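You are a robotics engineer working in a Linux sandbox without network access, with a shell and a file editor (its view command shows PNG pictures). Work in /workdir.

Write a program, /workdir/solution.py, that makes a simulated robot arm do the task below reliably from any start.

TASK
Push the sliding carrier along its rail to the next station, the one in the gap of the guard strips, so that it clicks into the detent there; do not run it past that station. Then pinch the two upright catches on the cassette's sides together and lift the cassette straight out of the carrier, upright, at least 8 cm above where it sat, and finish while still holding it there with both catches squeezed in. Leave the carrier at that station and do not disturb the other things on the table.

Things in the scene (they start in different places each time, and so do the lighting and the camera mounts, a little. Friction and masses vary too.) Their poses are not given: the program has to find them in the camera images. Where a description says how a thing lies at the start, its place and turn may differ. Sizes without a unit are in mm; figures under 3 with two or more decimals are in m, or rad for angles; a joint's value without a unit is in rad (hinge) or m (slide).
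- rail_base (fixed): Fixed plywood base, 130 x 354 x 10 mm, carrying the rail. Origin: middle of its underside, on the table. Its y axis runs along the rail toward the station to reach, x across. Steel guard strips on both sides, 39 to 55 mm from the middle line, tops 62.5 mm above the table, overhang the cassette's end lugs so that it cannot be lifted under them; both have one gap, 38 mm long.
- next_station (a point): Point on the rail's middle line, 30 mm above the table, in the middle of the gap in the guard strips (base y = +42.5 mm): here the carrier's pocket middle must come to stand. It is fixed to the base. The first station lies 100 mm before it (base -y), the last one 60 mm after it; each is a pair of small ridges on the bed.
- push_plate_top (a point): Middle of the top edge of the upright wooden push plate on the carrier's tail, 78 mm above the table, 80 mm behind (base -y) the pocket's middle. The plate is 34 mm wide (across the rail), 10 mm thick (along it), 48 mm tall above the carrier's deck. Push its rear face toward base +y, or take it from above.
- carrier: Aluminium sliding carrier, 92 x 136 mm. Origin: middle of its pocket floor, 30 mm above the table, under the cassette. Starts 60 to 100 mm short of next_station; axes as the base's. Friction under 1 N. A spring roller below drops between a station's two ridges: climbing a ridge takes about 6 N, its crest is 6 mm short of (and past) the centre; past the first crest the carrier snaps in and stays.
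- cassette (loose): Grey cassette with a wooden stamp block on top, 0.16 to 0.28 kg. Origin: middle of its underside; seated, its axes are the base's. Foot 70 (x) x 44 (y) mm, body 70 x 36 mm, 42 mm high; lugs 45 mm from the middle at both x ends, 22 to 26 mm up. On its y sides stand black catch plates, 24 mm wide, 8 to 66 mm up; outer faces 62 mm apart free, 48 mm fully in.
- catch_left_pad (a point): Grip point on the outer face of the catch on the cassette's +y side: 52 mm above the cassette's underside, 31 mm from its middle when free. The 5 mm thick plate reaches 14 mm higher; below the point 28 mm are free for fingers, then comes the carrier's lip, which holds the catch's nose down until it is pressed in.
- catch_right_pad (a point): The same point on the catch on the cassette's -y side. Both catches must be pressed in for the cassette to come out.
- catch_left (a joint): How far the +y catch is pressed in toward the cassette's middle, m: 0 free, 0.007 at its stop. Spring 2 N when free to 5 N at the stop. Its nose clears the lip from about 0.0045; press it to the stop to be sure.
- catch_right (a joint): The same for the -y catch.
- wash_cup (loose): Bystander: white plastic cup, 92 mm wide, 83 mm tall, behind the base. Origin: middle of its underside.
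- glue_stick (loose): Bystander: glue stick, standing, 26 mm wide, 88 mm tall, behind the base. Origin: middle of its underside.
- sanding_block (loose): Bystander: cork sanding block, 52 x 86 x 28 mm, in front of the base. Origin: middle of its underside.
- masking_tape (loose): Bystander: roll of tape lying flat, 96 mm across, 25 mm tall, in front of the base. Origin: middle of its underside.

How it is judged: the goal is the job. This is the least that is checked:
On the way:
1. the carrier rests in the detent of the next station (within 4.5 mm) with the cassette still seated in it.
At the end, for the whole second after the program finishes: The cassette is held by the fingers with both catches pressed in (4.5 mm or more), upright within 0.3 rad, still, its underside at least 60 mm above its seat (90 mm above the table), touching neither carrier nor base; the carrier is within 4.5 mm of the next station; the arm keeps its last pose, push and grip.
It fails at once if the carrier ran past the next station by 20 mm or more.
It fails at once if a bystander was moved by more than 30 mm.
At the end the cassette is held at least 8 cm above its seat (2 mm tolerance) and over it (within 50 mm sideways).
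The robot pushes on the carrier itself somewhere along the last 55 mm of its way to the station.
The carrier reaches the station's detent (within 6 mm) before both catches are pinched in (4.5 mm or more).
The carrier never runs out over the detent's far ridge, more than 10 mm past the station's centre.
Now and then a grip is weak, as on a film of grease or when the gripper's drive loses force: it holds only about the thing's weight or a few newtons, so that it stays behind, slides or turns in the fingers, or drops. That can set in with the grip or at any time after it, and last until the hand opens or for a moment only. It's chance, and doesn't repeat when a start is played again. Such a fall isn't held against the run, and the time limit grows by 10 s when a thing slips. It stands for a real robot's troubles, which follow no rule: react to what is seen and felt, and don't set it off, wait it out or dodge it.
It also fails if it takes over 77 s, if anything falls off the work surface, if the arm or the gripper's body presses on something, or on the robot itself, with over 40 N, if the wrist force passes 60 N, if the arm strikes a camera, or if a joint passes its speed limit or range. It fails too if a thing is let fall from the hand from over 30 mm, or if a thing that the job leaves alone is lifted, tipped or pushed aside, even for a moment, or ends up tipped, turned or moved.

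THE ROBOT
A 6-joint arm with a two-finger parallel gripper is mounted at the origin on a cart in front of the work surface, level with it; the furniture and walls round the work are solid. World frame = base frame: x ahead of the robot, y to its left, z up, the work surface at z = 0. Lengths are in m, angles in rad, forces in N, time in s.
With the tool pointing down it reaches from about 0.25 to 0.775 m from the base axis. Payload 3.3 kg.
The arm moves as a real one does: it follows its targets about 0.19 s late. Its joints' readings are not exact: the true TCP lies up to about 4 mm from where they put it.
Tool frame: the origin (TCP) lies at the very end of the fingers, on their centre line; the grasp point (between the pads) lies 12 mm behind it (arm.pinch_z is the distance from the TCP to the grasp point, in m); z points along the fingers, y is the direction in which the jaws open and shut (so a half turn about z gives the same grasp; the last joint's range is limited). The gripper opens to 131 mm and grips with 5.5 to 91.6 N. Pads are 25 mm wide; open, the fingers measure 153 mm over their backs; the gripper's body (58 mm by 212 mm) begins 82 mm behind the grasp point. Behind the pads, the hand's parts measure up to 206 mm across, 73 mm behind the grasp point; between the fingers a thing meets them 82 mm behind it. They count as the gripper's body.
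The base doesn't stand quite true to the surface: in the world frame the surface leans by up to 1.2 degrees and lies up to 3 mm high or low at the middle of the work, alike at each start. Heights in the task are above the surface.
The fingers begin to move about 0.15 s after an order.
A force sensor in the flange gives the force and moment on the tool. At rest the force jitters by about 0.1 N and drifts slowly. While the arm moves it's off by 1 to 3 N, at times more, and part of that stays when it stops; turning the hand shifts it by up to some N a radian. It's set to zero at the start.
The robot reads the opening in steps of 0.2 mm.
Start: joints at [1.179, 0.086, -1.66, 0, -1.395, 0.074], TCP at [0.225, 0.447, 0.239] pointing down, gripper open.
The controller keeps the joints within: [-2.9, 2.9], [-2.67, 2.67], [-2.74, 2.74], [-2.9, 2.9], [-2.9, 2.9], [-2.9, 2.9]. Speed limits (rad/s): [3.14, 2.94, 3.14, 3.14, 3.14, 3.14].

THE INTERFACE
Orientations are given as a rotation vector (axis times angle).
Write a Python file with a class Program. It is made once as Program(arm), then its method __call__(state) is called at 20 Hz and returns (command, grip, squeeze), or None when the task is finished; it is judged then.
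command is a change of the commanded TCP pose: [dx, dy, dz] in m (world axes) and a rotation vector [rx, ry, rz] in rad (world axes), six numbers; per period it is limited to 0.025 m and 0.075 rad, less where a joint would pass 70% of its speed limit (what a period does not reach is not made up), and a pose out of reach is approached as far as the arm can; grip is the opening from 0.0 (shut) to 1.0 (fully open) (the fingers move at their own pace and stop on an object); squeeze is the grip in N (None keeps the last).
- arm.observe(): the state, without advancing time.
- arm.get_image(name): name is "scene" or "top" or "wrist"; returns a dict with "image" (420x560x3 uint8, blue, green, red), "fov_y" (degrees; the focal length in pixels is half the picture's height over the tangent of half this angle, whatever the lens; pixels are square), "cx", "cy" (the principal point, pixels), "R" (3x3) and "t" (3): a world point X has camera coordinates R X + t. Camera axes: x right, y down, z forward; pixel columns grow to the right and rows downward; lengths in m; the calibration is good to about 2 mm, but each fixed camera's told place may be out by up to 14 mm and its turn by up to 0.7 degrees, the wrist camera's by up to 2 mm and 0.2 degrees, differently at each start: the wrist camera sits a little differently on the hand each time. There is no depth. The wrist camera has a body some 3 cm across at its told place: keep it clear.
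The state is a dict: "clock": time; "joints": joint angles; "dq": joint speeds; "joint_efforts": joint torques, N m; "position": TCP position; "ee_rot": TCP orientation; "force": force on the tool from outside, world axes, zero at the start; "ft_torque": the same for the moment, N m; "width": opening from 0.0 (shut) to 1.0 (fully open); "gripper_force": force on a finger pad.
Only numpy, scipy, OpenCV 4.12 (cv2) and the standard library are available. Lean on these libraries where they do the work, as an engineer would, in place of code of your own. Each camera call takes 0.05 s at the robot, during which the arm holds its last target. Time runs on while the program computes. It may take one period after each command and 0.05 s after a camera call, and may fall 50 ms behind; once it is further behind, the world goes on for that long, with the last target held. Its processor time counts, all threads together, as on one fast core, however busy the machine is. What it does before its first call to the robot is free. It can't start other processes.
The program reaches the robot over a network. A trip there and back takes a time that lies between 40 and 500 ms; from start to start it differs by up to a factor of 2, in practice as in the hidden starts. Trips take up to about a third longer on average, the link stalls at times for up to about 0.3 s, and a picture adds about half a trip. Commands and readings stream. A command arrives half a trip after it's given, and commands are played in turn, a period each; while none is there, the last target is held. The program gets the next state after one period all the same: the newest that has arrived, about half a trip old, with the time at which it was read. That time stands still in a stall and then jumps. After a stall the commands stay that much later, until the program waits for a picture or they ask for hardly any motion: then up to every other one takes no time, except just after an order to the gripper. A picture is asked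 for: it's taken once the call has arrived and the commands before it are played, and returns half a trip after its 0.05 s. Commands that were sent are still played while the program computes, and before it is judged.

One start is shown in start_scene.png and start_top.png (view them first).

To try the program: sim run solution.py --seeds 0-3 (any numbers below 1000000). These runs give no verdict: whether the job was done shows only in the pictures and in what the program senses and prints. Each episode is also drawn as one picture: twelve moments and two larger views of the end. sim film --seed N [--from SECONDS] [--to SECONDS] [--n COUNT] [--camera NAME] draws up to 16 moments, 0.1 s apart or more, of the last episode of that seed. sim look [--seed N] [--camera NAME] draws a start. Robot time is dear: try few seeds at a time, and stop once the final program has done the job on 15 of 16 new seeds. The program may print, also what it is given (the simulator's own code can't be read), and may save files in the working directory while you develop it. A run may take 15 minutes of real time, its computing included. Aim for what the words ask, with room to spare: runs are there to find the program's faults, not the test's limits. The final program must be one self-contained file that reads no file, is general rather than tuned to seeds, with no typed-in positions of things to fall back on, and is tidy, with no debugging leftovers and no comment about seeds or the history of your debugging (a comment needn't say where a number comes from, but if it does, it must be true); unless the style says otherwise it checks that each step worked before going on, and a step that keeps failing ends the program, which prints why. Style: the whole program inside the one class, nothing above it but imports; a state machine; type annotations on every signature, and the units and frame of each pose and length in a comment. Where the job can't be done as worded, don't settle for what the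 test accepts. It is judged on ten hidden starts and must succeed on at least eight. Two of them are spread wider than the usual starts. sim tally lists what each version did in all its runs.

View /workdir/start_scene.png

View /workdir/start_top.png

```bash
cd /workdir; ls -la; sim --help; sim run --help; sim look --help; sim film --help; nproc; python3 -V
```

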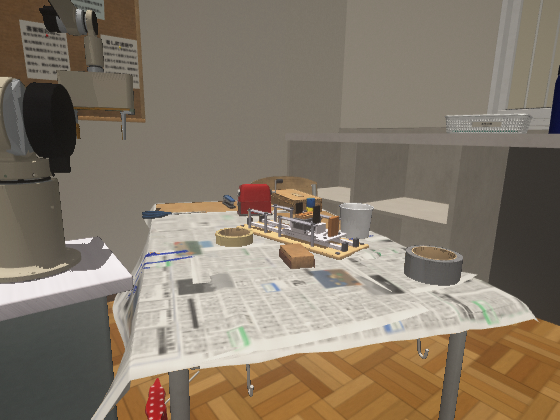

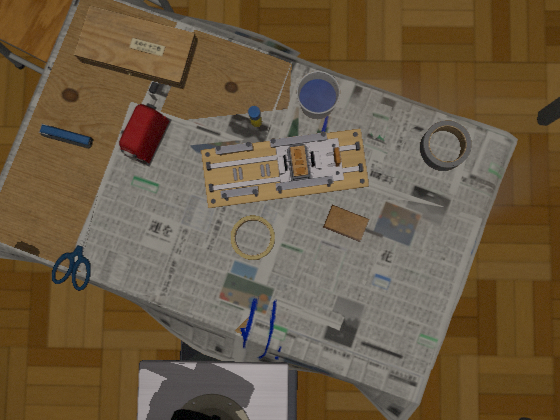

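```text
total 700
drwxr-xr-x  3 agent agent   4096 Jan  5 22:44 .
drwxr-xr-x 23 root  root    4096 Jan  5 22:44 ..
drwxr-xr-x  2 agent agent   4096 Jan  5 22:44 pics
-rw-r--r--  1 agent agent 316273 Jan  1  1970 start_scene.png
-rw-r--r--  1 agent agent 384224 Jan  1  1970 start_top.png
usage: sim [-h] {run,look,film,tally} ...

positional arguments:
  {run,look,film,tally}

options:
  -h, --help            show this help message and exit
usage: sim run [-h] [--seeds SEEDS] [--film] program

positional arguments:
  program

options:
  -h, --help     show this help message and exit
  --seeds SEEDS
  --film
usage: sim look [-h] [--seed SEED] [--camera CAMERA]

options:
  -h, --help       show this help message and exit
  --seed SEED
  --camera CAMERA
usage: sim film [-h] [--seed SEED] [--from START] [--to STOP] [--n N]
                [--camera CAMERA]

options:
  -h, --help       show this help message and exit
  --seed SEED
  --from START
  --to STOP
  --n N
  --camera CAMERA
4
Python 3.13.15
```

```bash
cd /workdir; sim tally; for s in 0 1 2 3 4 5; do sim look --seed $s --camera top; done; sim look --seed 0 --camera wrist; ls pics
```

```text
no runs yet
picture: /workdir/pics/look_1.png
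picture: /workdir/pics/look_2.png
picture: /workdir/pics/look_3.png
picture: /workdir/pics/look_4.png
picture: /workdir/pics/look_5.png
picture: /workdir/pics/look_6.png
picture: /workdir/pics/look_7.png
look_1.png
look_2.png
look_3.png
look_4.png
look_5.png
look_6.png
look_7.png
```

```bash
cd /workdir; python3 -c "
import cv2,numpy as np
I=[cv2.imread(f'pics/look_{i}.png') for i in range(1,8)]
print([i.shape for i in I])
I=[cv2.resize(i,(560,420)) for i in I]
cv2.imwrite('m.png',np.vstack([np.hstack(I[:3]),np.hstack(I[3:6])]))"
```

View /workdir/m.png

View /workdir/pics/look_7.png

```text
[(420, 560, 3), (420, 560, 3), (420, 560, 3), (420, 560, 3), (420, 560, 3), (420, 560, 3), (420, 560, 3)]
```

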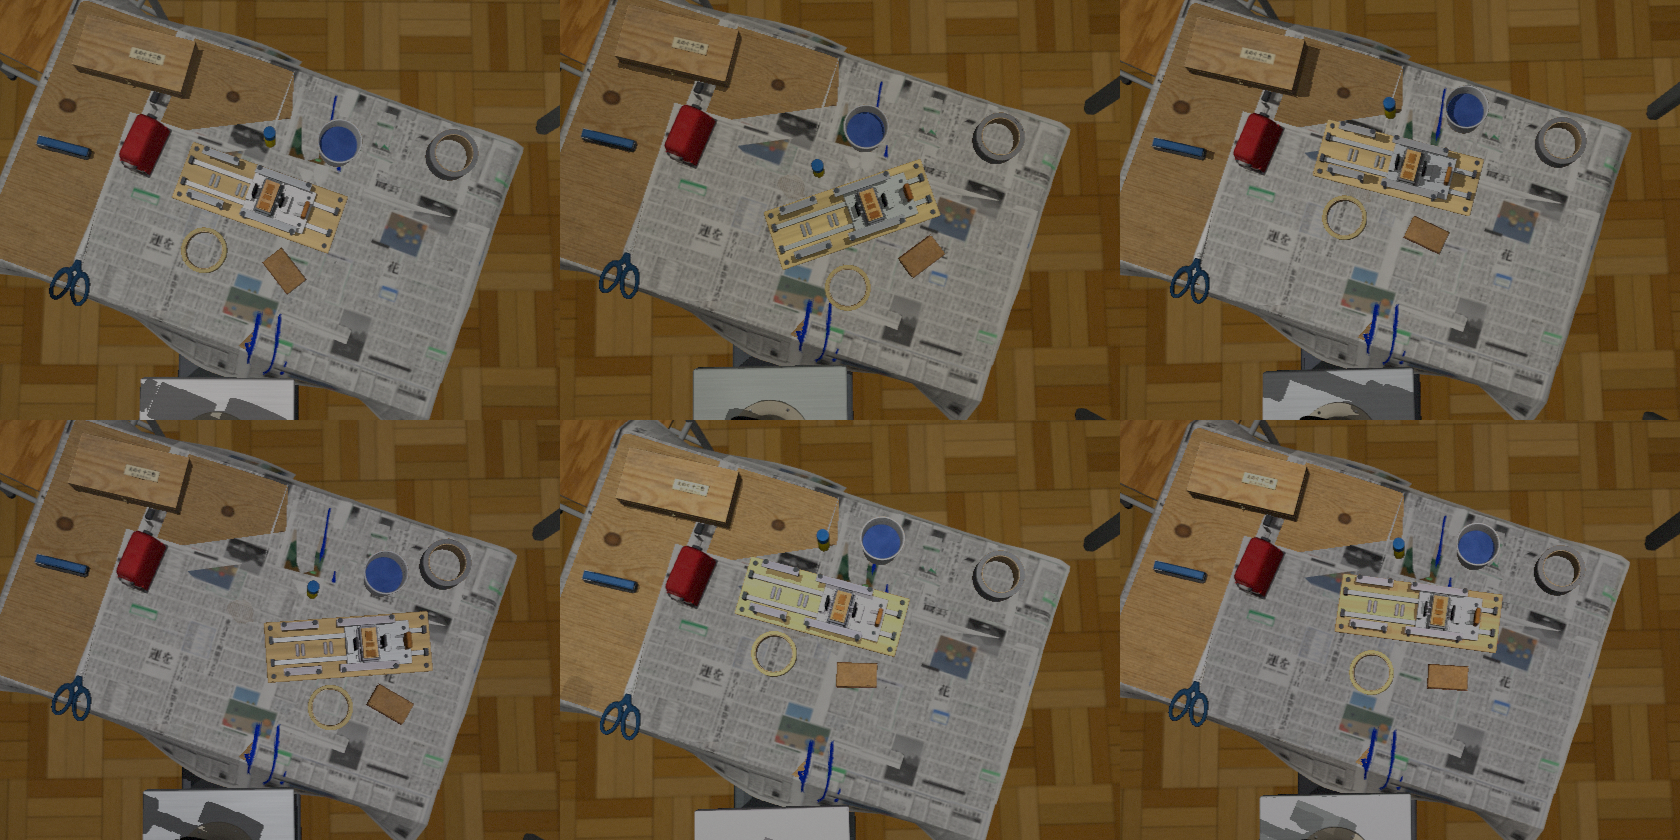

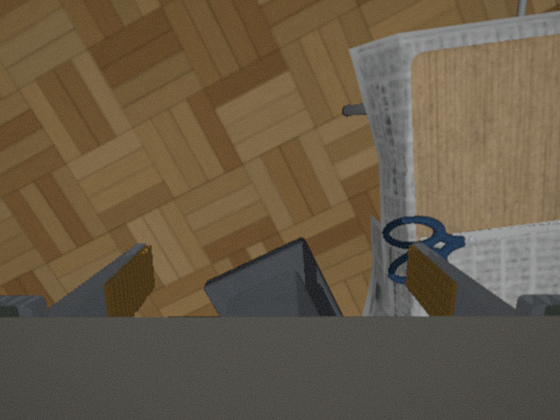

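```bash
cd /workdir; mkdir -p dev; cat > dev/p0.py <<'E'
import numpy as np, pickle, time
from scipy.spatial.transform import Rotation as Rot
class Program:
    def __init__(s,arm): s.arm=arm
    def __call__(s,st):
        np.set_printoptions(precision=4,suppress=True)
        print(st, s.arm.pinch_z, [a for a in dir(s.arm) if a[0]!='_'])
        R=Rot.from_rotvec(st['ee_rot']).as_matrix(); print(R)
        D={}
        for n in ['top','scene','wrist']:
            d=s.arm.get_image(n); D[n]=d
            c=-np.array(d['R']).T@d['t']
            print(n,{k:v for k,v in d.items() if k!='image'},c, s.arm.observe()['clock'])
        print(R.T@(c-st['position']), np.array(d['R'])@R)
        pickle.dump(D,open('dev/p0.pkl','wb'))
        return None
E
sim run dev/p0.py --seeds 0; ls dev; python3 -c "
import cv2
i=cv2.imread('pics/look_4.png')[170:290,250:450];j=cv2.imread('start_scene.png')[170:290,210:410]
import numpy as np
cv2.imwrite('m.png',cv2.resize(np.vstack([i,j]),None,fx=5,fy=5,interpolation=cv2.INTER_CUBIC))"
```

View /workdir/m.png

```text
seed 0: ran (1.94 s)
  peaks (forces smoothed over 0.04 s; joint_speed as a share of its limit): {'wrist_N': 0.03, 'joint_speed': 0.0}
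  printed:
    {'clock': 0.0, 'joints': array([ 1.179 ,  0.0865, -1.6608,  0.0001, -1.3952,  0.074 ]), 'dq': array([ 0.0003, -0.0001, -0.0007, -0.0003, -0.    , -0.0001]), 'joint_efforts': array([  0.4444, -22.6846,  19.0255,  -0.9388,  -0.039 ,   0.0133]), 'position': array([0.2244, 0.4465, 0.2381]), 'ee_rot': array([ 2.6738,  1.6485, -0.0012]), 'force': array([0., 0., 0.]), 'ft_torque': array([-0.0001, -0.001 ,  0.0006]), 'gripper_force': 0.0, 'width': 0.9998856533008081} 0.0115 ['PlanningError', 'get_image', 'observe', 'pinch_z']
    [[ 0.4491  0.8935 -0.0004]
     [ 0.8935 -0.4491 -0.0008]
     [-0.0009 -0.     -1.    ]]
    top {'fov_y': 35.75000287432314, 'cx': 287.2702765050384, 'cy': 213.45876512226434, 'R': array([[-0.003 , -1.    , -0.0037],
           [-0.9909,  0.0035, -0.1346],
           [ 0.1347,  0.0033, -0.9909]]), 't': array([-0.1419,  0.4987,  1.3281])} [ 0.3149 -0.148   1.3826] 0.1583
    scene {'fov_y': 63.190751143317186, 'cx': 277.5138679504383, 'cy': 208.42039872112616, 'R': array([[ 0.8026, -0.596 , -0.0242],
           [-0.1415, -0.1508, -0.9784],
           [ 0.5795,  0.7887, -0.2053]]), 't': array([-0.4783,  0.1199,  0.727 ])} [-0.0205 -0.8404  0.255 ] 0.375
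    wrist {'fov_y': 58.69442735353973, 'cx': 277.33923970631315, 'cy': 212.7644781814386, 'R': array([[ 0.8933, -0.4495,  0.0007],
           [-0.4366, -0.8674,  0.2387],
           [-0.1067, -0.2135, -0.9711]]), 't': array([0.0002, 0.4535, 0.5458])} [0.256  0.51   0.4218] 0.5917
    [ 0.0707 -0.0003 -0.1838] [[-0.0004  1.     -0.0007]
     [-0.9713 -0.0005 -0.2378]
     [-0.2378  0.0006  0.9713]]
1 run
p0.pkl
p0.py
```

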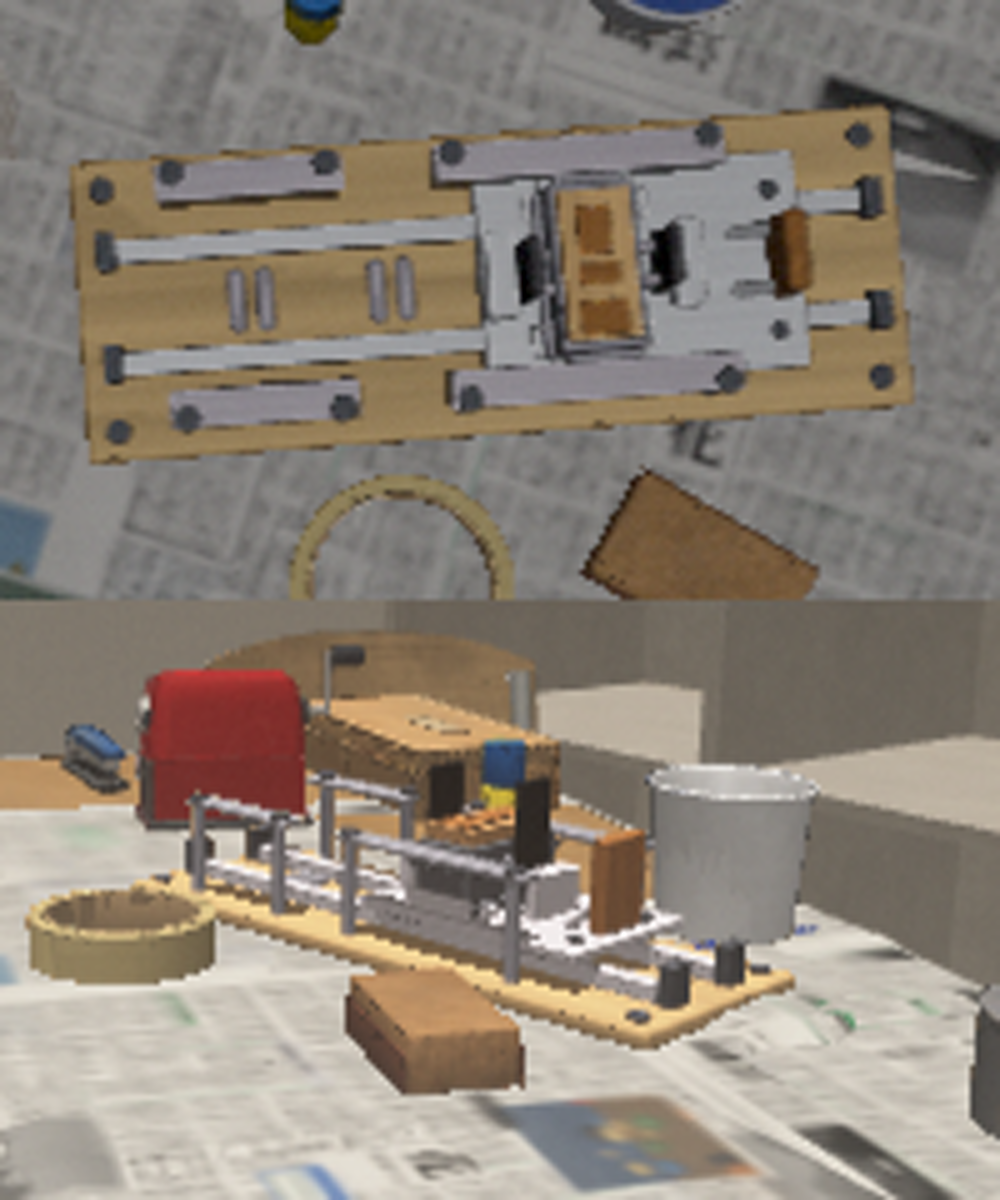

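```bash
cd /workdir; cat > dev/p1.py <<'E'
import numpy as np, pickle
from scipy.spatial.transform import Rotation as Rot
class Program:
    def __init__(s,arm): s.arm=arm; s.g=s.run(); s.grip=1.0
    def __call__(s,st):
        s.st=st
        c=next(s.g,None)
        return None if c is None else (c,s.grip,20)
    def move(s,p,R,v=0.25):
        d=p-s.p; r=(R*s.R.inv()).as_rotvec()
        n=int(max(np.linalg.norm(d)/v,np.linalg.norm(r)/0.7,0.5)*20)
        u=np.diff((1-np.cos(np.linspace(0,np.pi,n+1)))/2)
        for k in u: yield np.r_[d,r]*k
        s.p,s.R=p,R
        for k in range(14): yield np.zeros(6)
        print(s.st['clock'],(s.st['position']-p)*1000,(Rot.from_rotvec(s.st['ee_rot'])*R.inv()).as_rotvec(),s.st['force'],s.st['joints'])
    def run(s):
        np.set_printoptions(precision=3,suppress=True,linewidth=200)
        s.p=s.st['position'].copy(); s.R=Rot.from_rotvec(s.st['ee_rot'])
        d=s.arm.get_image('top'); f=210/np.tan(np.radians(d['fov_y']/2)); c=-d['R'].T@d['t']
        def bp(u,v):
            r=d['R'].T@[(u-d['cx'])/f,(v-d['cy'])/f,1]; return c+r*(0.01-c[2])/r[2]
        P=np.array([bp(*q) for q in [(192,141),(349,196),(331,252),(172,197)]])
        o=P.mean(0); o[2]=0; y=P[0]+P[3]-P[1]-P[2]; yaw=np.arctan2(-y[0],y[1]); print(o,yaw)
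        B=Rot.from_euler('z',yaw); D=[]
        for (x,y,z,a,g) in [(-.02,0,.2,0,1),(-.02,-.1,.14,0,1),(-.02,.1,.14,0,1),(-.07,-.03,.14,0,1),(.04,-.03,.14,0,1),(0,-.03,.125,0,1),(0,0,.2,-1.2,1),(0,-.13,.13,0,0)]:
            s.grip=g
            yield from s.move(o+B.apply([x,y,z]),Rot.from_euler('z',yaw+a)*Rot.from_euler('x',np.pi))
            im=s.arm.get_image('wrist'); im['st']=s.arm.observe(); D.append(im)
        pickle.dump((o,yaw,D,s.arm.get_image('scene')),open('dev/p1.pkl','wb'))
E
sim run dev/p1.py --seeds 0; python3 -c "
import cv2,pickle,numpy as np
o,y,D,S=pickle.load(open('dev/p1.pkl','rb'))
I=[d['image'] for d in D]+[S['image']]
cv2.imwrite('m.png',np.vstack([np.hstack(I[i:i+3]) for i in (0,3,6)]))"
```

View /workdir/m.png

```text
seed 0: ran (17.7 s)
  peaks (forces smoothed over 0.04 s; joint_speed as a share of its limit): {'wrist_N': 2.53, 'joint_speed': 0.41}
  printed:
    [ 0.539 -0.087  0.   ] -0.34187730308344855
    3.2583 [0.036 0.646 0.562] [-0.    -0.001  0.001] [ 6.815 -7.725 -0.274] [-0.081  0.171 -1.648  0.    -1.321  0.26 ]
    4.6917 [0.672 0.511 1.142] [-0.001 -0.002  0.001] [ 5.759 -8.072 -0.054] [-0.27   0.195 -1.752 -0.001 -1.192  0.071]
    6.3583 [-0.02 -0.68  0.37] [-0.    -0.001 -0.001] [ 6.457 -8.132 -0.74 ] [ 0.092  0.285 -1.646 -0.001 -1.21   0.435]
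    7.825 [0.381 0.704 0.173] [-0.001  0.     0.001] [ 6.948 -7.181 -0.696] [-0.114  0.088 -1.876 -0.001 -1.178  0.226]
    9.2417 [-0.061  0.412  1.101] [-0.001 -0.003  0.   ] [ 5.388 -8.288 -0.112] [-0.158  0.348 -1.564 -0.    -1.227  0.184]
    10.6667 [0.246 0.11  0.315] [-0. -0. -0.] [ 6.652 -8.206  0.199] [-0.145  0.27  -1.698 -0.    -1.173  0.197]
    13.2917 [0.079 0.432 0.126] [-0. -0. -0.] [  0.691 -15.603  -0.503] [-0.091  0.221 -1.591 -0.    -1.33   1.451]
    15.9167 [0.253 0.213 0.898] [-0.001 -0.001  0.   ] [ 6.264 -7.291 -0.309] [-0.33   0.256 -1.704 -0.001 -1.181  0.012]
seed 0 drawn, picture: /workdir/pics/film_2_0.png
1 run
```

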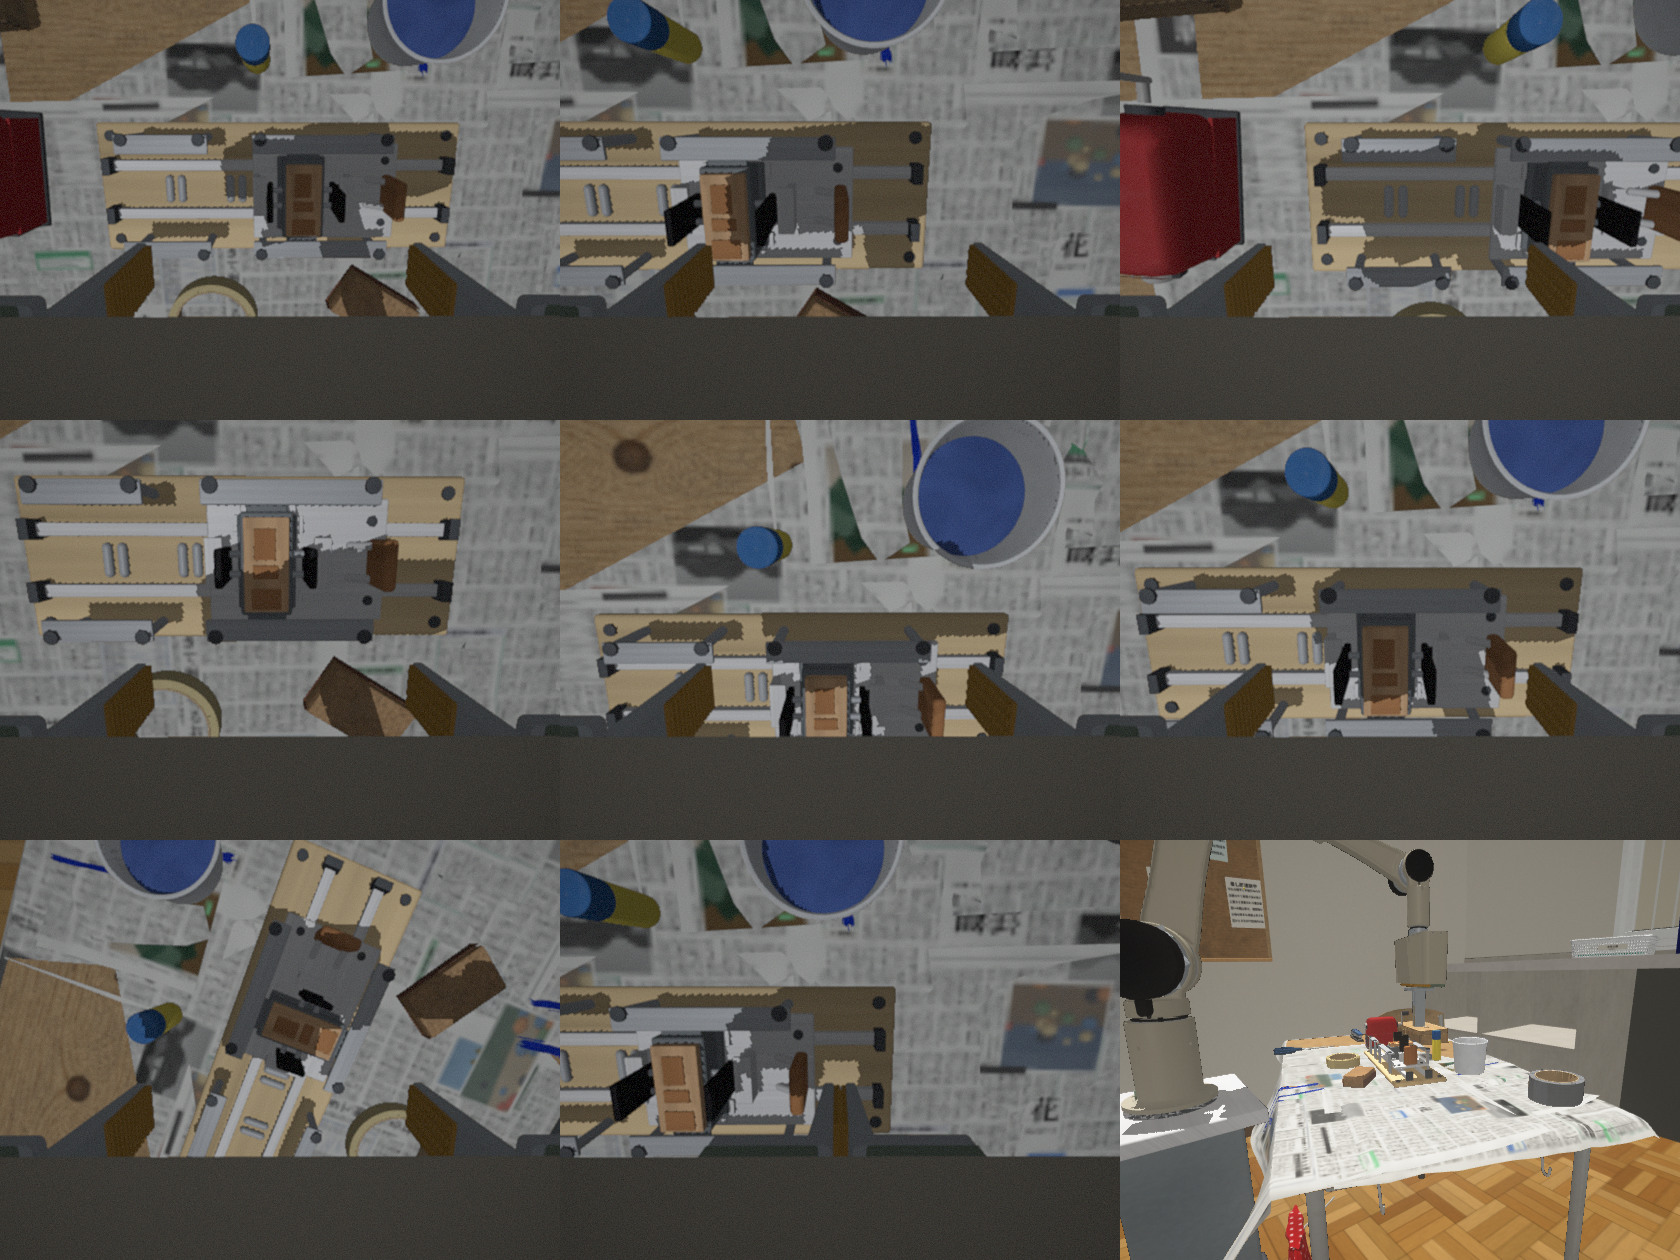

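```bash
cd /workdir; python3 -c "
import cv2,pickle,numpy as np
o,y,D,S=pickle.load(open('dev/p1.pkl','rb'))
g=lambda i:(255*(i/200.).clip(0,1)**.7).astype('uint8')
cv2.imwrite('m.png',cv2.resize(g(np.vstack([D[3]['image'][40:240,:480],D[7]['image'][130:330,:480]])),None,fx=4,fy=4,interpolation=cv2.INTER_CUBIC))"
```

View /workdir/m.png

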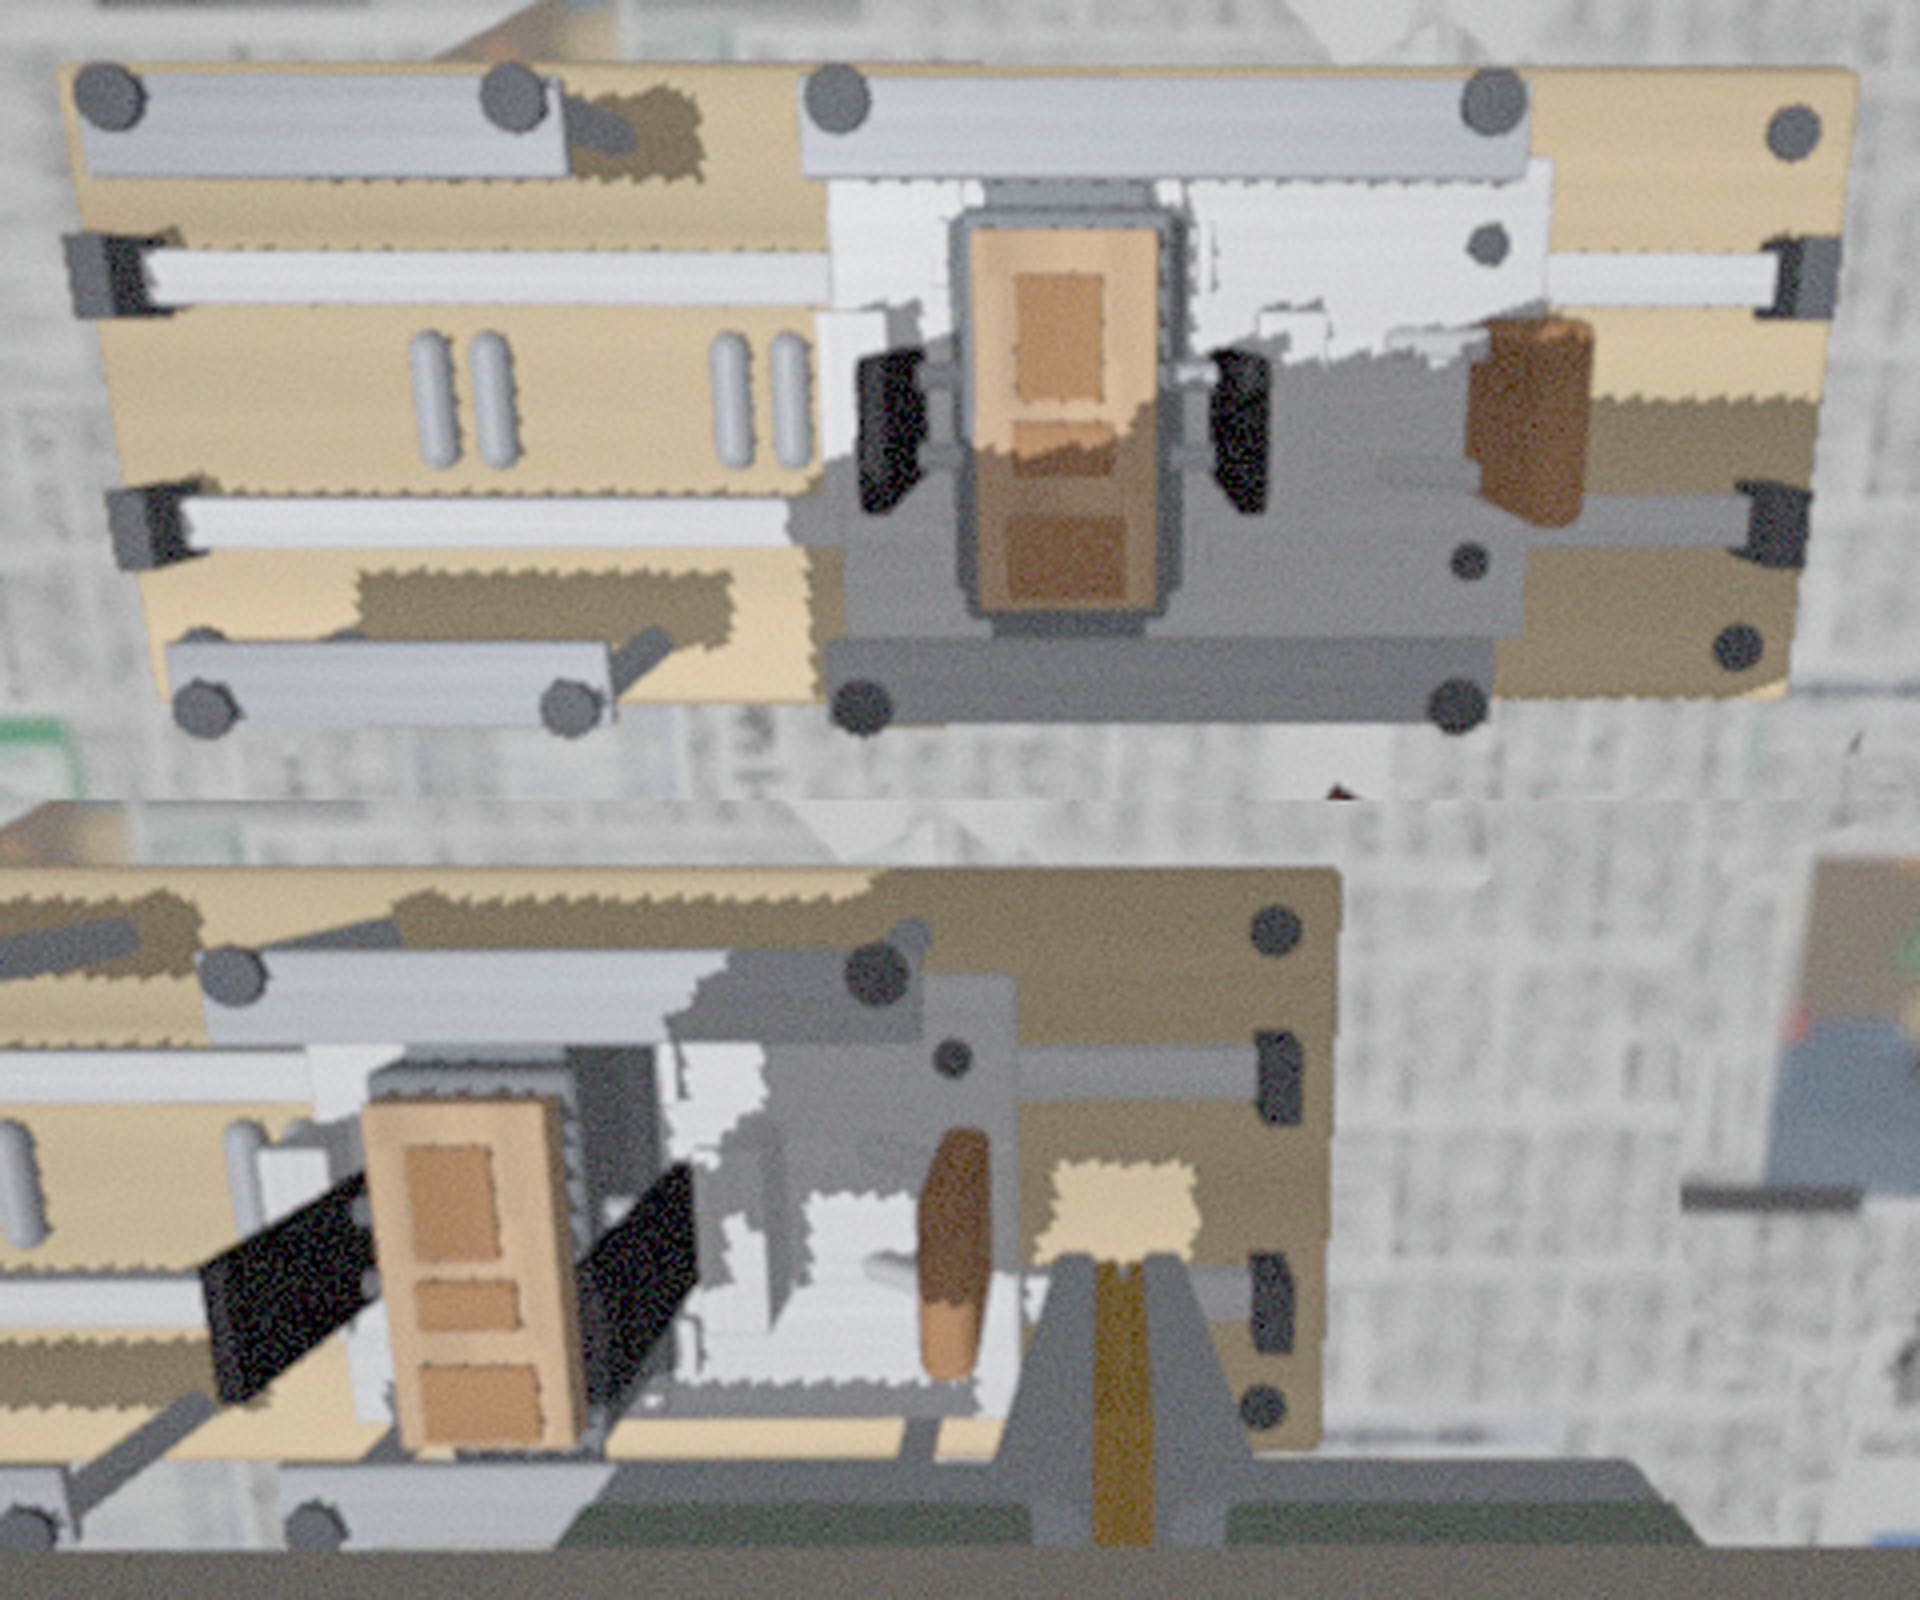

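```bash
cd /workdir; cat > dev/ba.py <<'E'
import cv2,pickle,numpy as np
from scipy.spatial.transform import Rotation as Rot
from scipy.optimize import least_squares
np.set_printoptions(precision=2,suppress=True,linewidth=200)
o,yaw,D,S=pickle.load(open('dev/p1.pkl','rb'))
def proj(d,X,k=0,dc=np.zeros(6),sf=1):
    c=X@d['R'].T+d['t']; c=Rot.from_rotvec(dc[3:]).apply(c.reshape(-1,3)).reshape(c.shape)+dc[:3]; f=210/np.tan(np.radians(d['fov_y']/2))*sf; n=c[...,:2]/c[...,2:]
    return n*(1+k*(n*n).sum(-1,keepdims=True))*f+[d['cx'],d['cy']]
def model(m):
    P=[(s*m[0],y,m[1]) for y in (m[2],42.5+m[3],42.5-m[3],m[4]) for s in(1,-1)]+[(s*m[5],y,11) for y in (m[6],m[7]) for s in(1,-1)]+[(s*m[8],m[9],m[10]) for s in (1,-1)]
    return np.array(P)/1000
rad=[.0055]*8+[.0055]*4+[.004]*2
m0=np.array([52,64,133.5,26,-89.5,53,165,-165,30,-100,31.])
def disc(d,X,r,k,W):
    L=cv2.GaussianBlur(np.log(d['image'].astype('f').mean(2)+8),(0,0),.7)
    a=np.linspace(0,2*np.pi,24,endpoint=False); c=proj(d,X,k); e=proj(d,X+r*np.c_[np.cos(a),np.sin(a),0*a],k)-c
    n=e/np.linalg.norm(e,axis=1)[:,None]
    g=np.stack(np.meshgrid(*[np.arange(-W,W+.01,.25)]*2),-1).reshape(-1,1,2)+c
    sm=lambda p:cv2.remap(L,p.astype('f'),None,cv2.INTER_LINEAR,borderMode=cv2.BORDER_REPLICATE)
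    s=np.tanh((sm(g+e+n)-sm(g+e-n))/.4).mean(1); i=s.argmax(); return g[i,0],s[i]
x=np.r_[m0,o*1000,0,0,yaw,0,np.zeros(6),np.zeros(6*len(D))]
def un(x): return Rot.from_rotvec(x[14:17]).apply(model(x[:11]))+x[11:14]/1000
for W in (9,4):
    obs=[];X=un(x)
    for i,d in enumerate(D):
        r=[disc(d,X[j],rad[j],x[17],W) for j in range(14)]; print(np.array([q[1] for q in r]))
        obs+=[(i,j,q[0]) for j,q in enumerate(r) if q[1]>.55]
    def res(x):
        X=un(x);dc=x[24:].reshape(-1,6)
        return np.r_[np.concatenate([proj(D[i],X[j],x[17],(x[18:24]+dc[i])/1000)-u for i,j,u in obs])/.25,x[18:24]/2,x[24:]/.4]
    s=least_squares(res,x,loss='soft_l1');x=s.x
    print('model',x[:11],'\npose',x[11:14],np.degrees(x[14:17]),'k %.4f'%x[17],'cam',x[18:24],'rms',(s.fun[:2*len(obs)]*.25).std(),len(obs));print(x[24:].reshape(-1,6))
    print('sd',np.sqrt(np.diag(np.linalg.inv(s.jac.T@s.jac)))[:24])
pickle.dump(x,open('dev/ba.pkl','wb'))
E
python3 dev/ba.py
```

```text
[0.21 0.72 0.33 0.31 0.15 0.41 0.22 0.33 0.26 0.57 0.07 0.55 0.46 0.39]
[0.21 0.29 0.09 0.14 0.06 0.21 0.12 0.3  0.05 0.07 0.25 0.58 0.35 0.27]
[0.08 0.35 0.1  0.29 0.07 0.28 0.07 0.15 0.09 0.57 0.05 0.24 0.1  0.59]
[0.27 0.17 0.18 0.2  0.13 0.19 0.03 0.1  0.37 0.44 0.07 0.42 0.17 0.35]
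[0.64 0.04 0.18 0.03 0.34 0.03 0.2  0.04 0.13 0.29 0.31 0.31 0.47 0.35]
[0.14 0.41 0.25 0.28 0.1  0.41 0.19 0.26 0.09 0.65 0.25 0.16 0.43 0.41]
[0.31 0.05 0.35 0.31 0.18 0.34 0.23 0.23 0.42 0.04 0.13 0.75 0.46 0.37]
[0.2  0.07 0.2  0.07 0.1  0.12 0.26 0.19 0.26 0.19 0.32 0.66 0.09 0.42]
model [  48.84   64.92  139.89   26.    -89.5    34.01  166.92 -162.71   12.22  -92.74   21.34] 
pose [528.36 -68.08  -5.09] [  0.45  10.32 -19.46] k 0.0882 cam [15.44 -1.56 -0.31  0.85  1.61  2.91] rms 0.0806689246482911 10
[[ 0.44 -0.52  0.2   0.13  0.15  0.08]
 [ 0.32 -0.35 -0.03  0.09  0.08 -0.02]
 [-0.26  2.86 -0.07 -0.14 -0.08 -0.03]
 [ 0.   -0.    0.    0.   -0.    0.  ]
 [ 0.   -0.    0.    0.    0.    0.  ]
 [-0.15  0.   -0.09 -0.01 -0.06  0.01]
 [ 0.08  0.04 -0.01 -0.01  0.03  0.01]
 [-0.21  0.1   0.01 -0.03 -0.06  0.01]]
Traceback (most recent call last):
  File "/workdir/dev/ba.py", line 33, in <module>
    print('sd',np.sqrt(np.diag(np.linalg.inv(s.jac.T@s.jac)))[:24])
                               ~~~~~~~~~~~~~^^^^^^^^^^^^^^^
numpy.linalg.LinAlgError: Singular matrix
```

```bash
cd /workdir; python3 - <<'E'
s=open('dev/ba.py').read()
s=s.replace("for W in (9,4):","for W in (0,4,3):").replace("    def res(x):","""    if W==0: obs=[(3,j,np.array(u)/4+[-.4,39.6]) for j,u in {0:(108,97),1:(204,710),2:(514,98),3:(570,708),4:(837,100),5:(861,707),6:(1493,101),7:(1457,705),10:(1793,132),11:(1738,647),12:(1488,245),13:(1469,561)}.items()]+[(7,j,np.array(u)/4+[-.4,129.6-200]) for j,u in {4:(232,976),6:(876,974),10:(1276,930),11:(1263,1407),12:(952,1058)}.items()]
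    def res(x):""").replace("rad=[.0055]*8+[.0055]*4+[.004]*2","rad=[.0052]*8+[.005]*4+[.0035]*2")
open('dev/ba.py','w').write(s)
E
python3 dev/ba.py
```

```text
[ 0.02  0.    0.03 -0.12 -0.01  0.08  0.04 -0.06  0.03 -0.17  0.04 -0.23  0.27 -0.31]
[-0.14  0.27 -0.03 -0.02  0.03  0.13 -0.14  0.15 -0.02  0.01 -0.01 -0.04 -0.12  0.21]
[ 0.03  0.05 -0.04 -0.03 -0.03 -0.07  0.02  0.05  0.04  0.14  0.01 -0.13  0.   -0.5 ]
[ 0.12  0.12 -0.05  0.04  0.1  -0.   -0.05  0.01 -0.05 -0.13  0.07 -0.15  0.07 -0.04]
[ 0.2  -0.02  0.05  0.02 -0.03  0.01 -0.03  0.03  0.1  -0.03 -0.01  0.19  0.31 -0.  ]
[-0.07 -0.37 -0.09  0.13 -0.01  0.04  0.09 -0.01  0.07 -0.17 -0.04  0.1   0.21 -0.38]
[-0.39 -0.01  0.22  0.05 -0.25 -0.07 -0.18  0.07 -0.2   0.    0.05 -0.2  -0.09  0.26]
[-0.1   0.05 -0.1   0.04  0.02  0.08  0.06  0.    0.05  0.18 -0.05  0.19 -0.08  0.13]
model [  50.55   63.85  132.37   25.74  -89.33   51.86  234.17 -162.43   29.79  -98.48   30.88] 
pose [526.12 -82.98   3.36] [  0.72  -0.58 -19.51] k 0.0050 cam [-0.    0.    0.   -0.34 -0.6   1.15] rms 0.088171046438235 17
[[-0.    0.    0.   -0.   -0.    0.  ]
 [ 0.   -0.    0.   -0.   -0.   -0.  ]
 [-0.    0.   -0.   -0.   -0.    0.  ]
 [ 0.22  0.34  0.26 -0.07  0.03  0.03]
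 [-0.    0.    0.    0.   -0.    0.  ]
 [ 0.   -0.   -0.    0.    0.   -0.  ]
 [-0.   -0.   -0.    0.   -0.   -0.  ]
 [-0.22 -0.34 -0.26  0.06 -0.05  0.01]]
Traceback (most recent call last):
  File "/workdir/dev/ba.py", line 34, in <module>
    print('sd',np.sqrt(np.diag(np.linalg.inv(s.jac.T@s.jac)))[:24])
                               ~~~~~~~~~~~~~^^^^^^^^^^^^^^^
numpy.linalg.LinAlgError: Singular matrix
```

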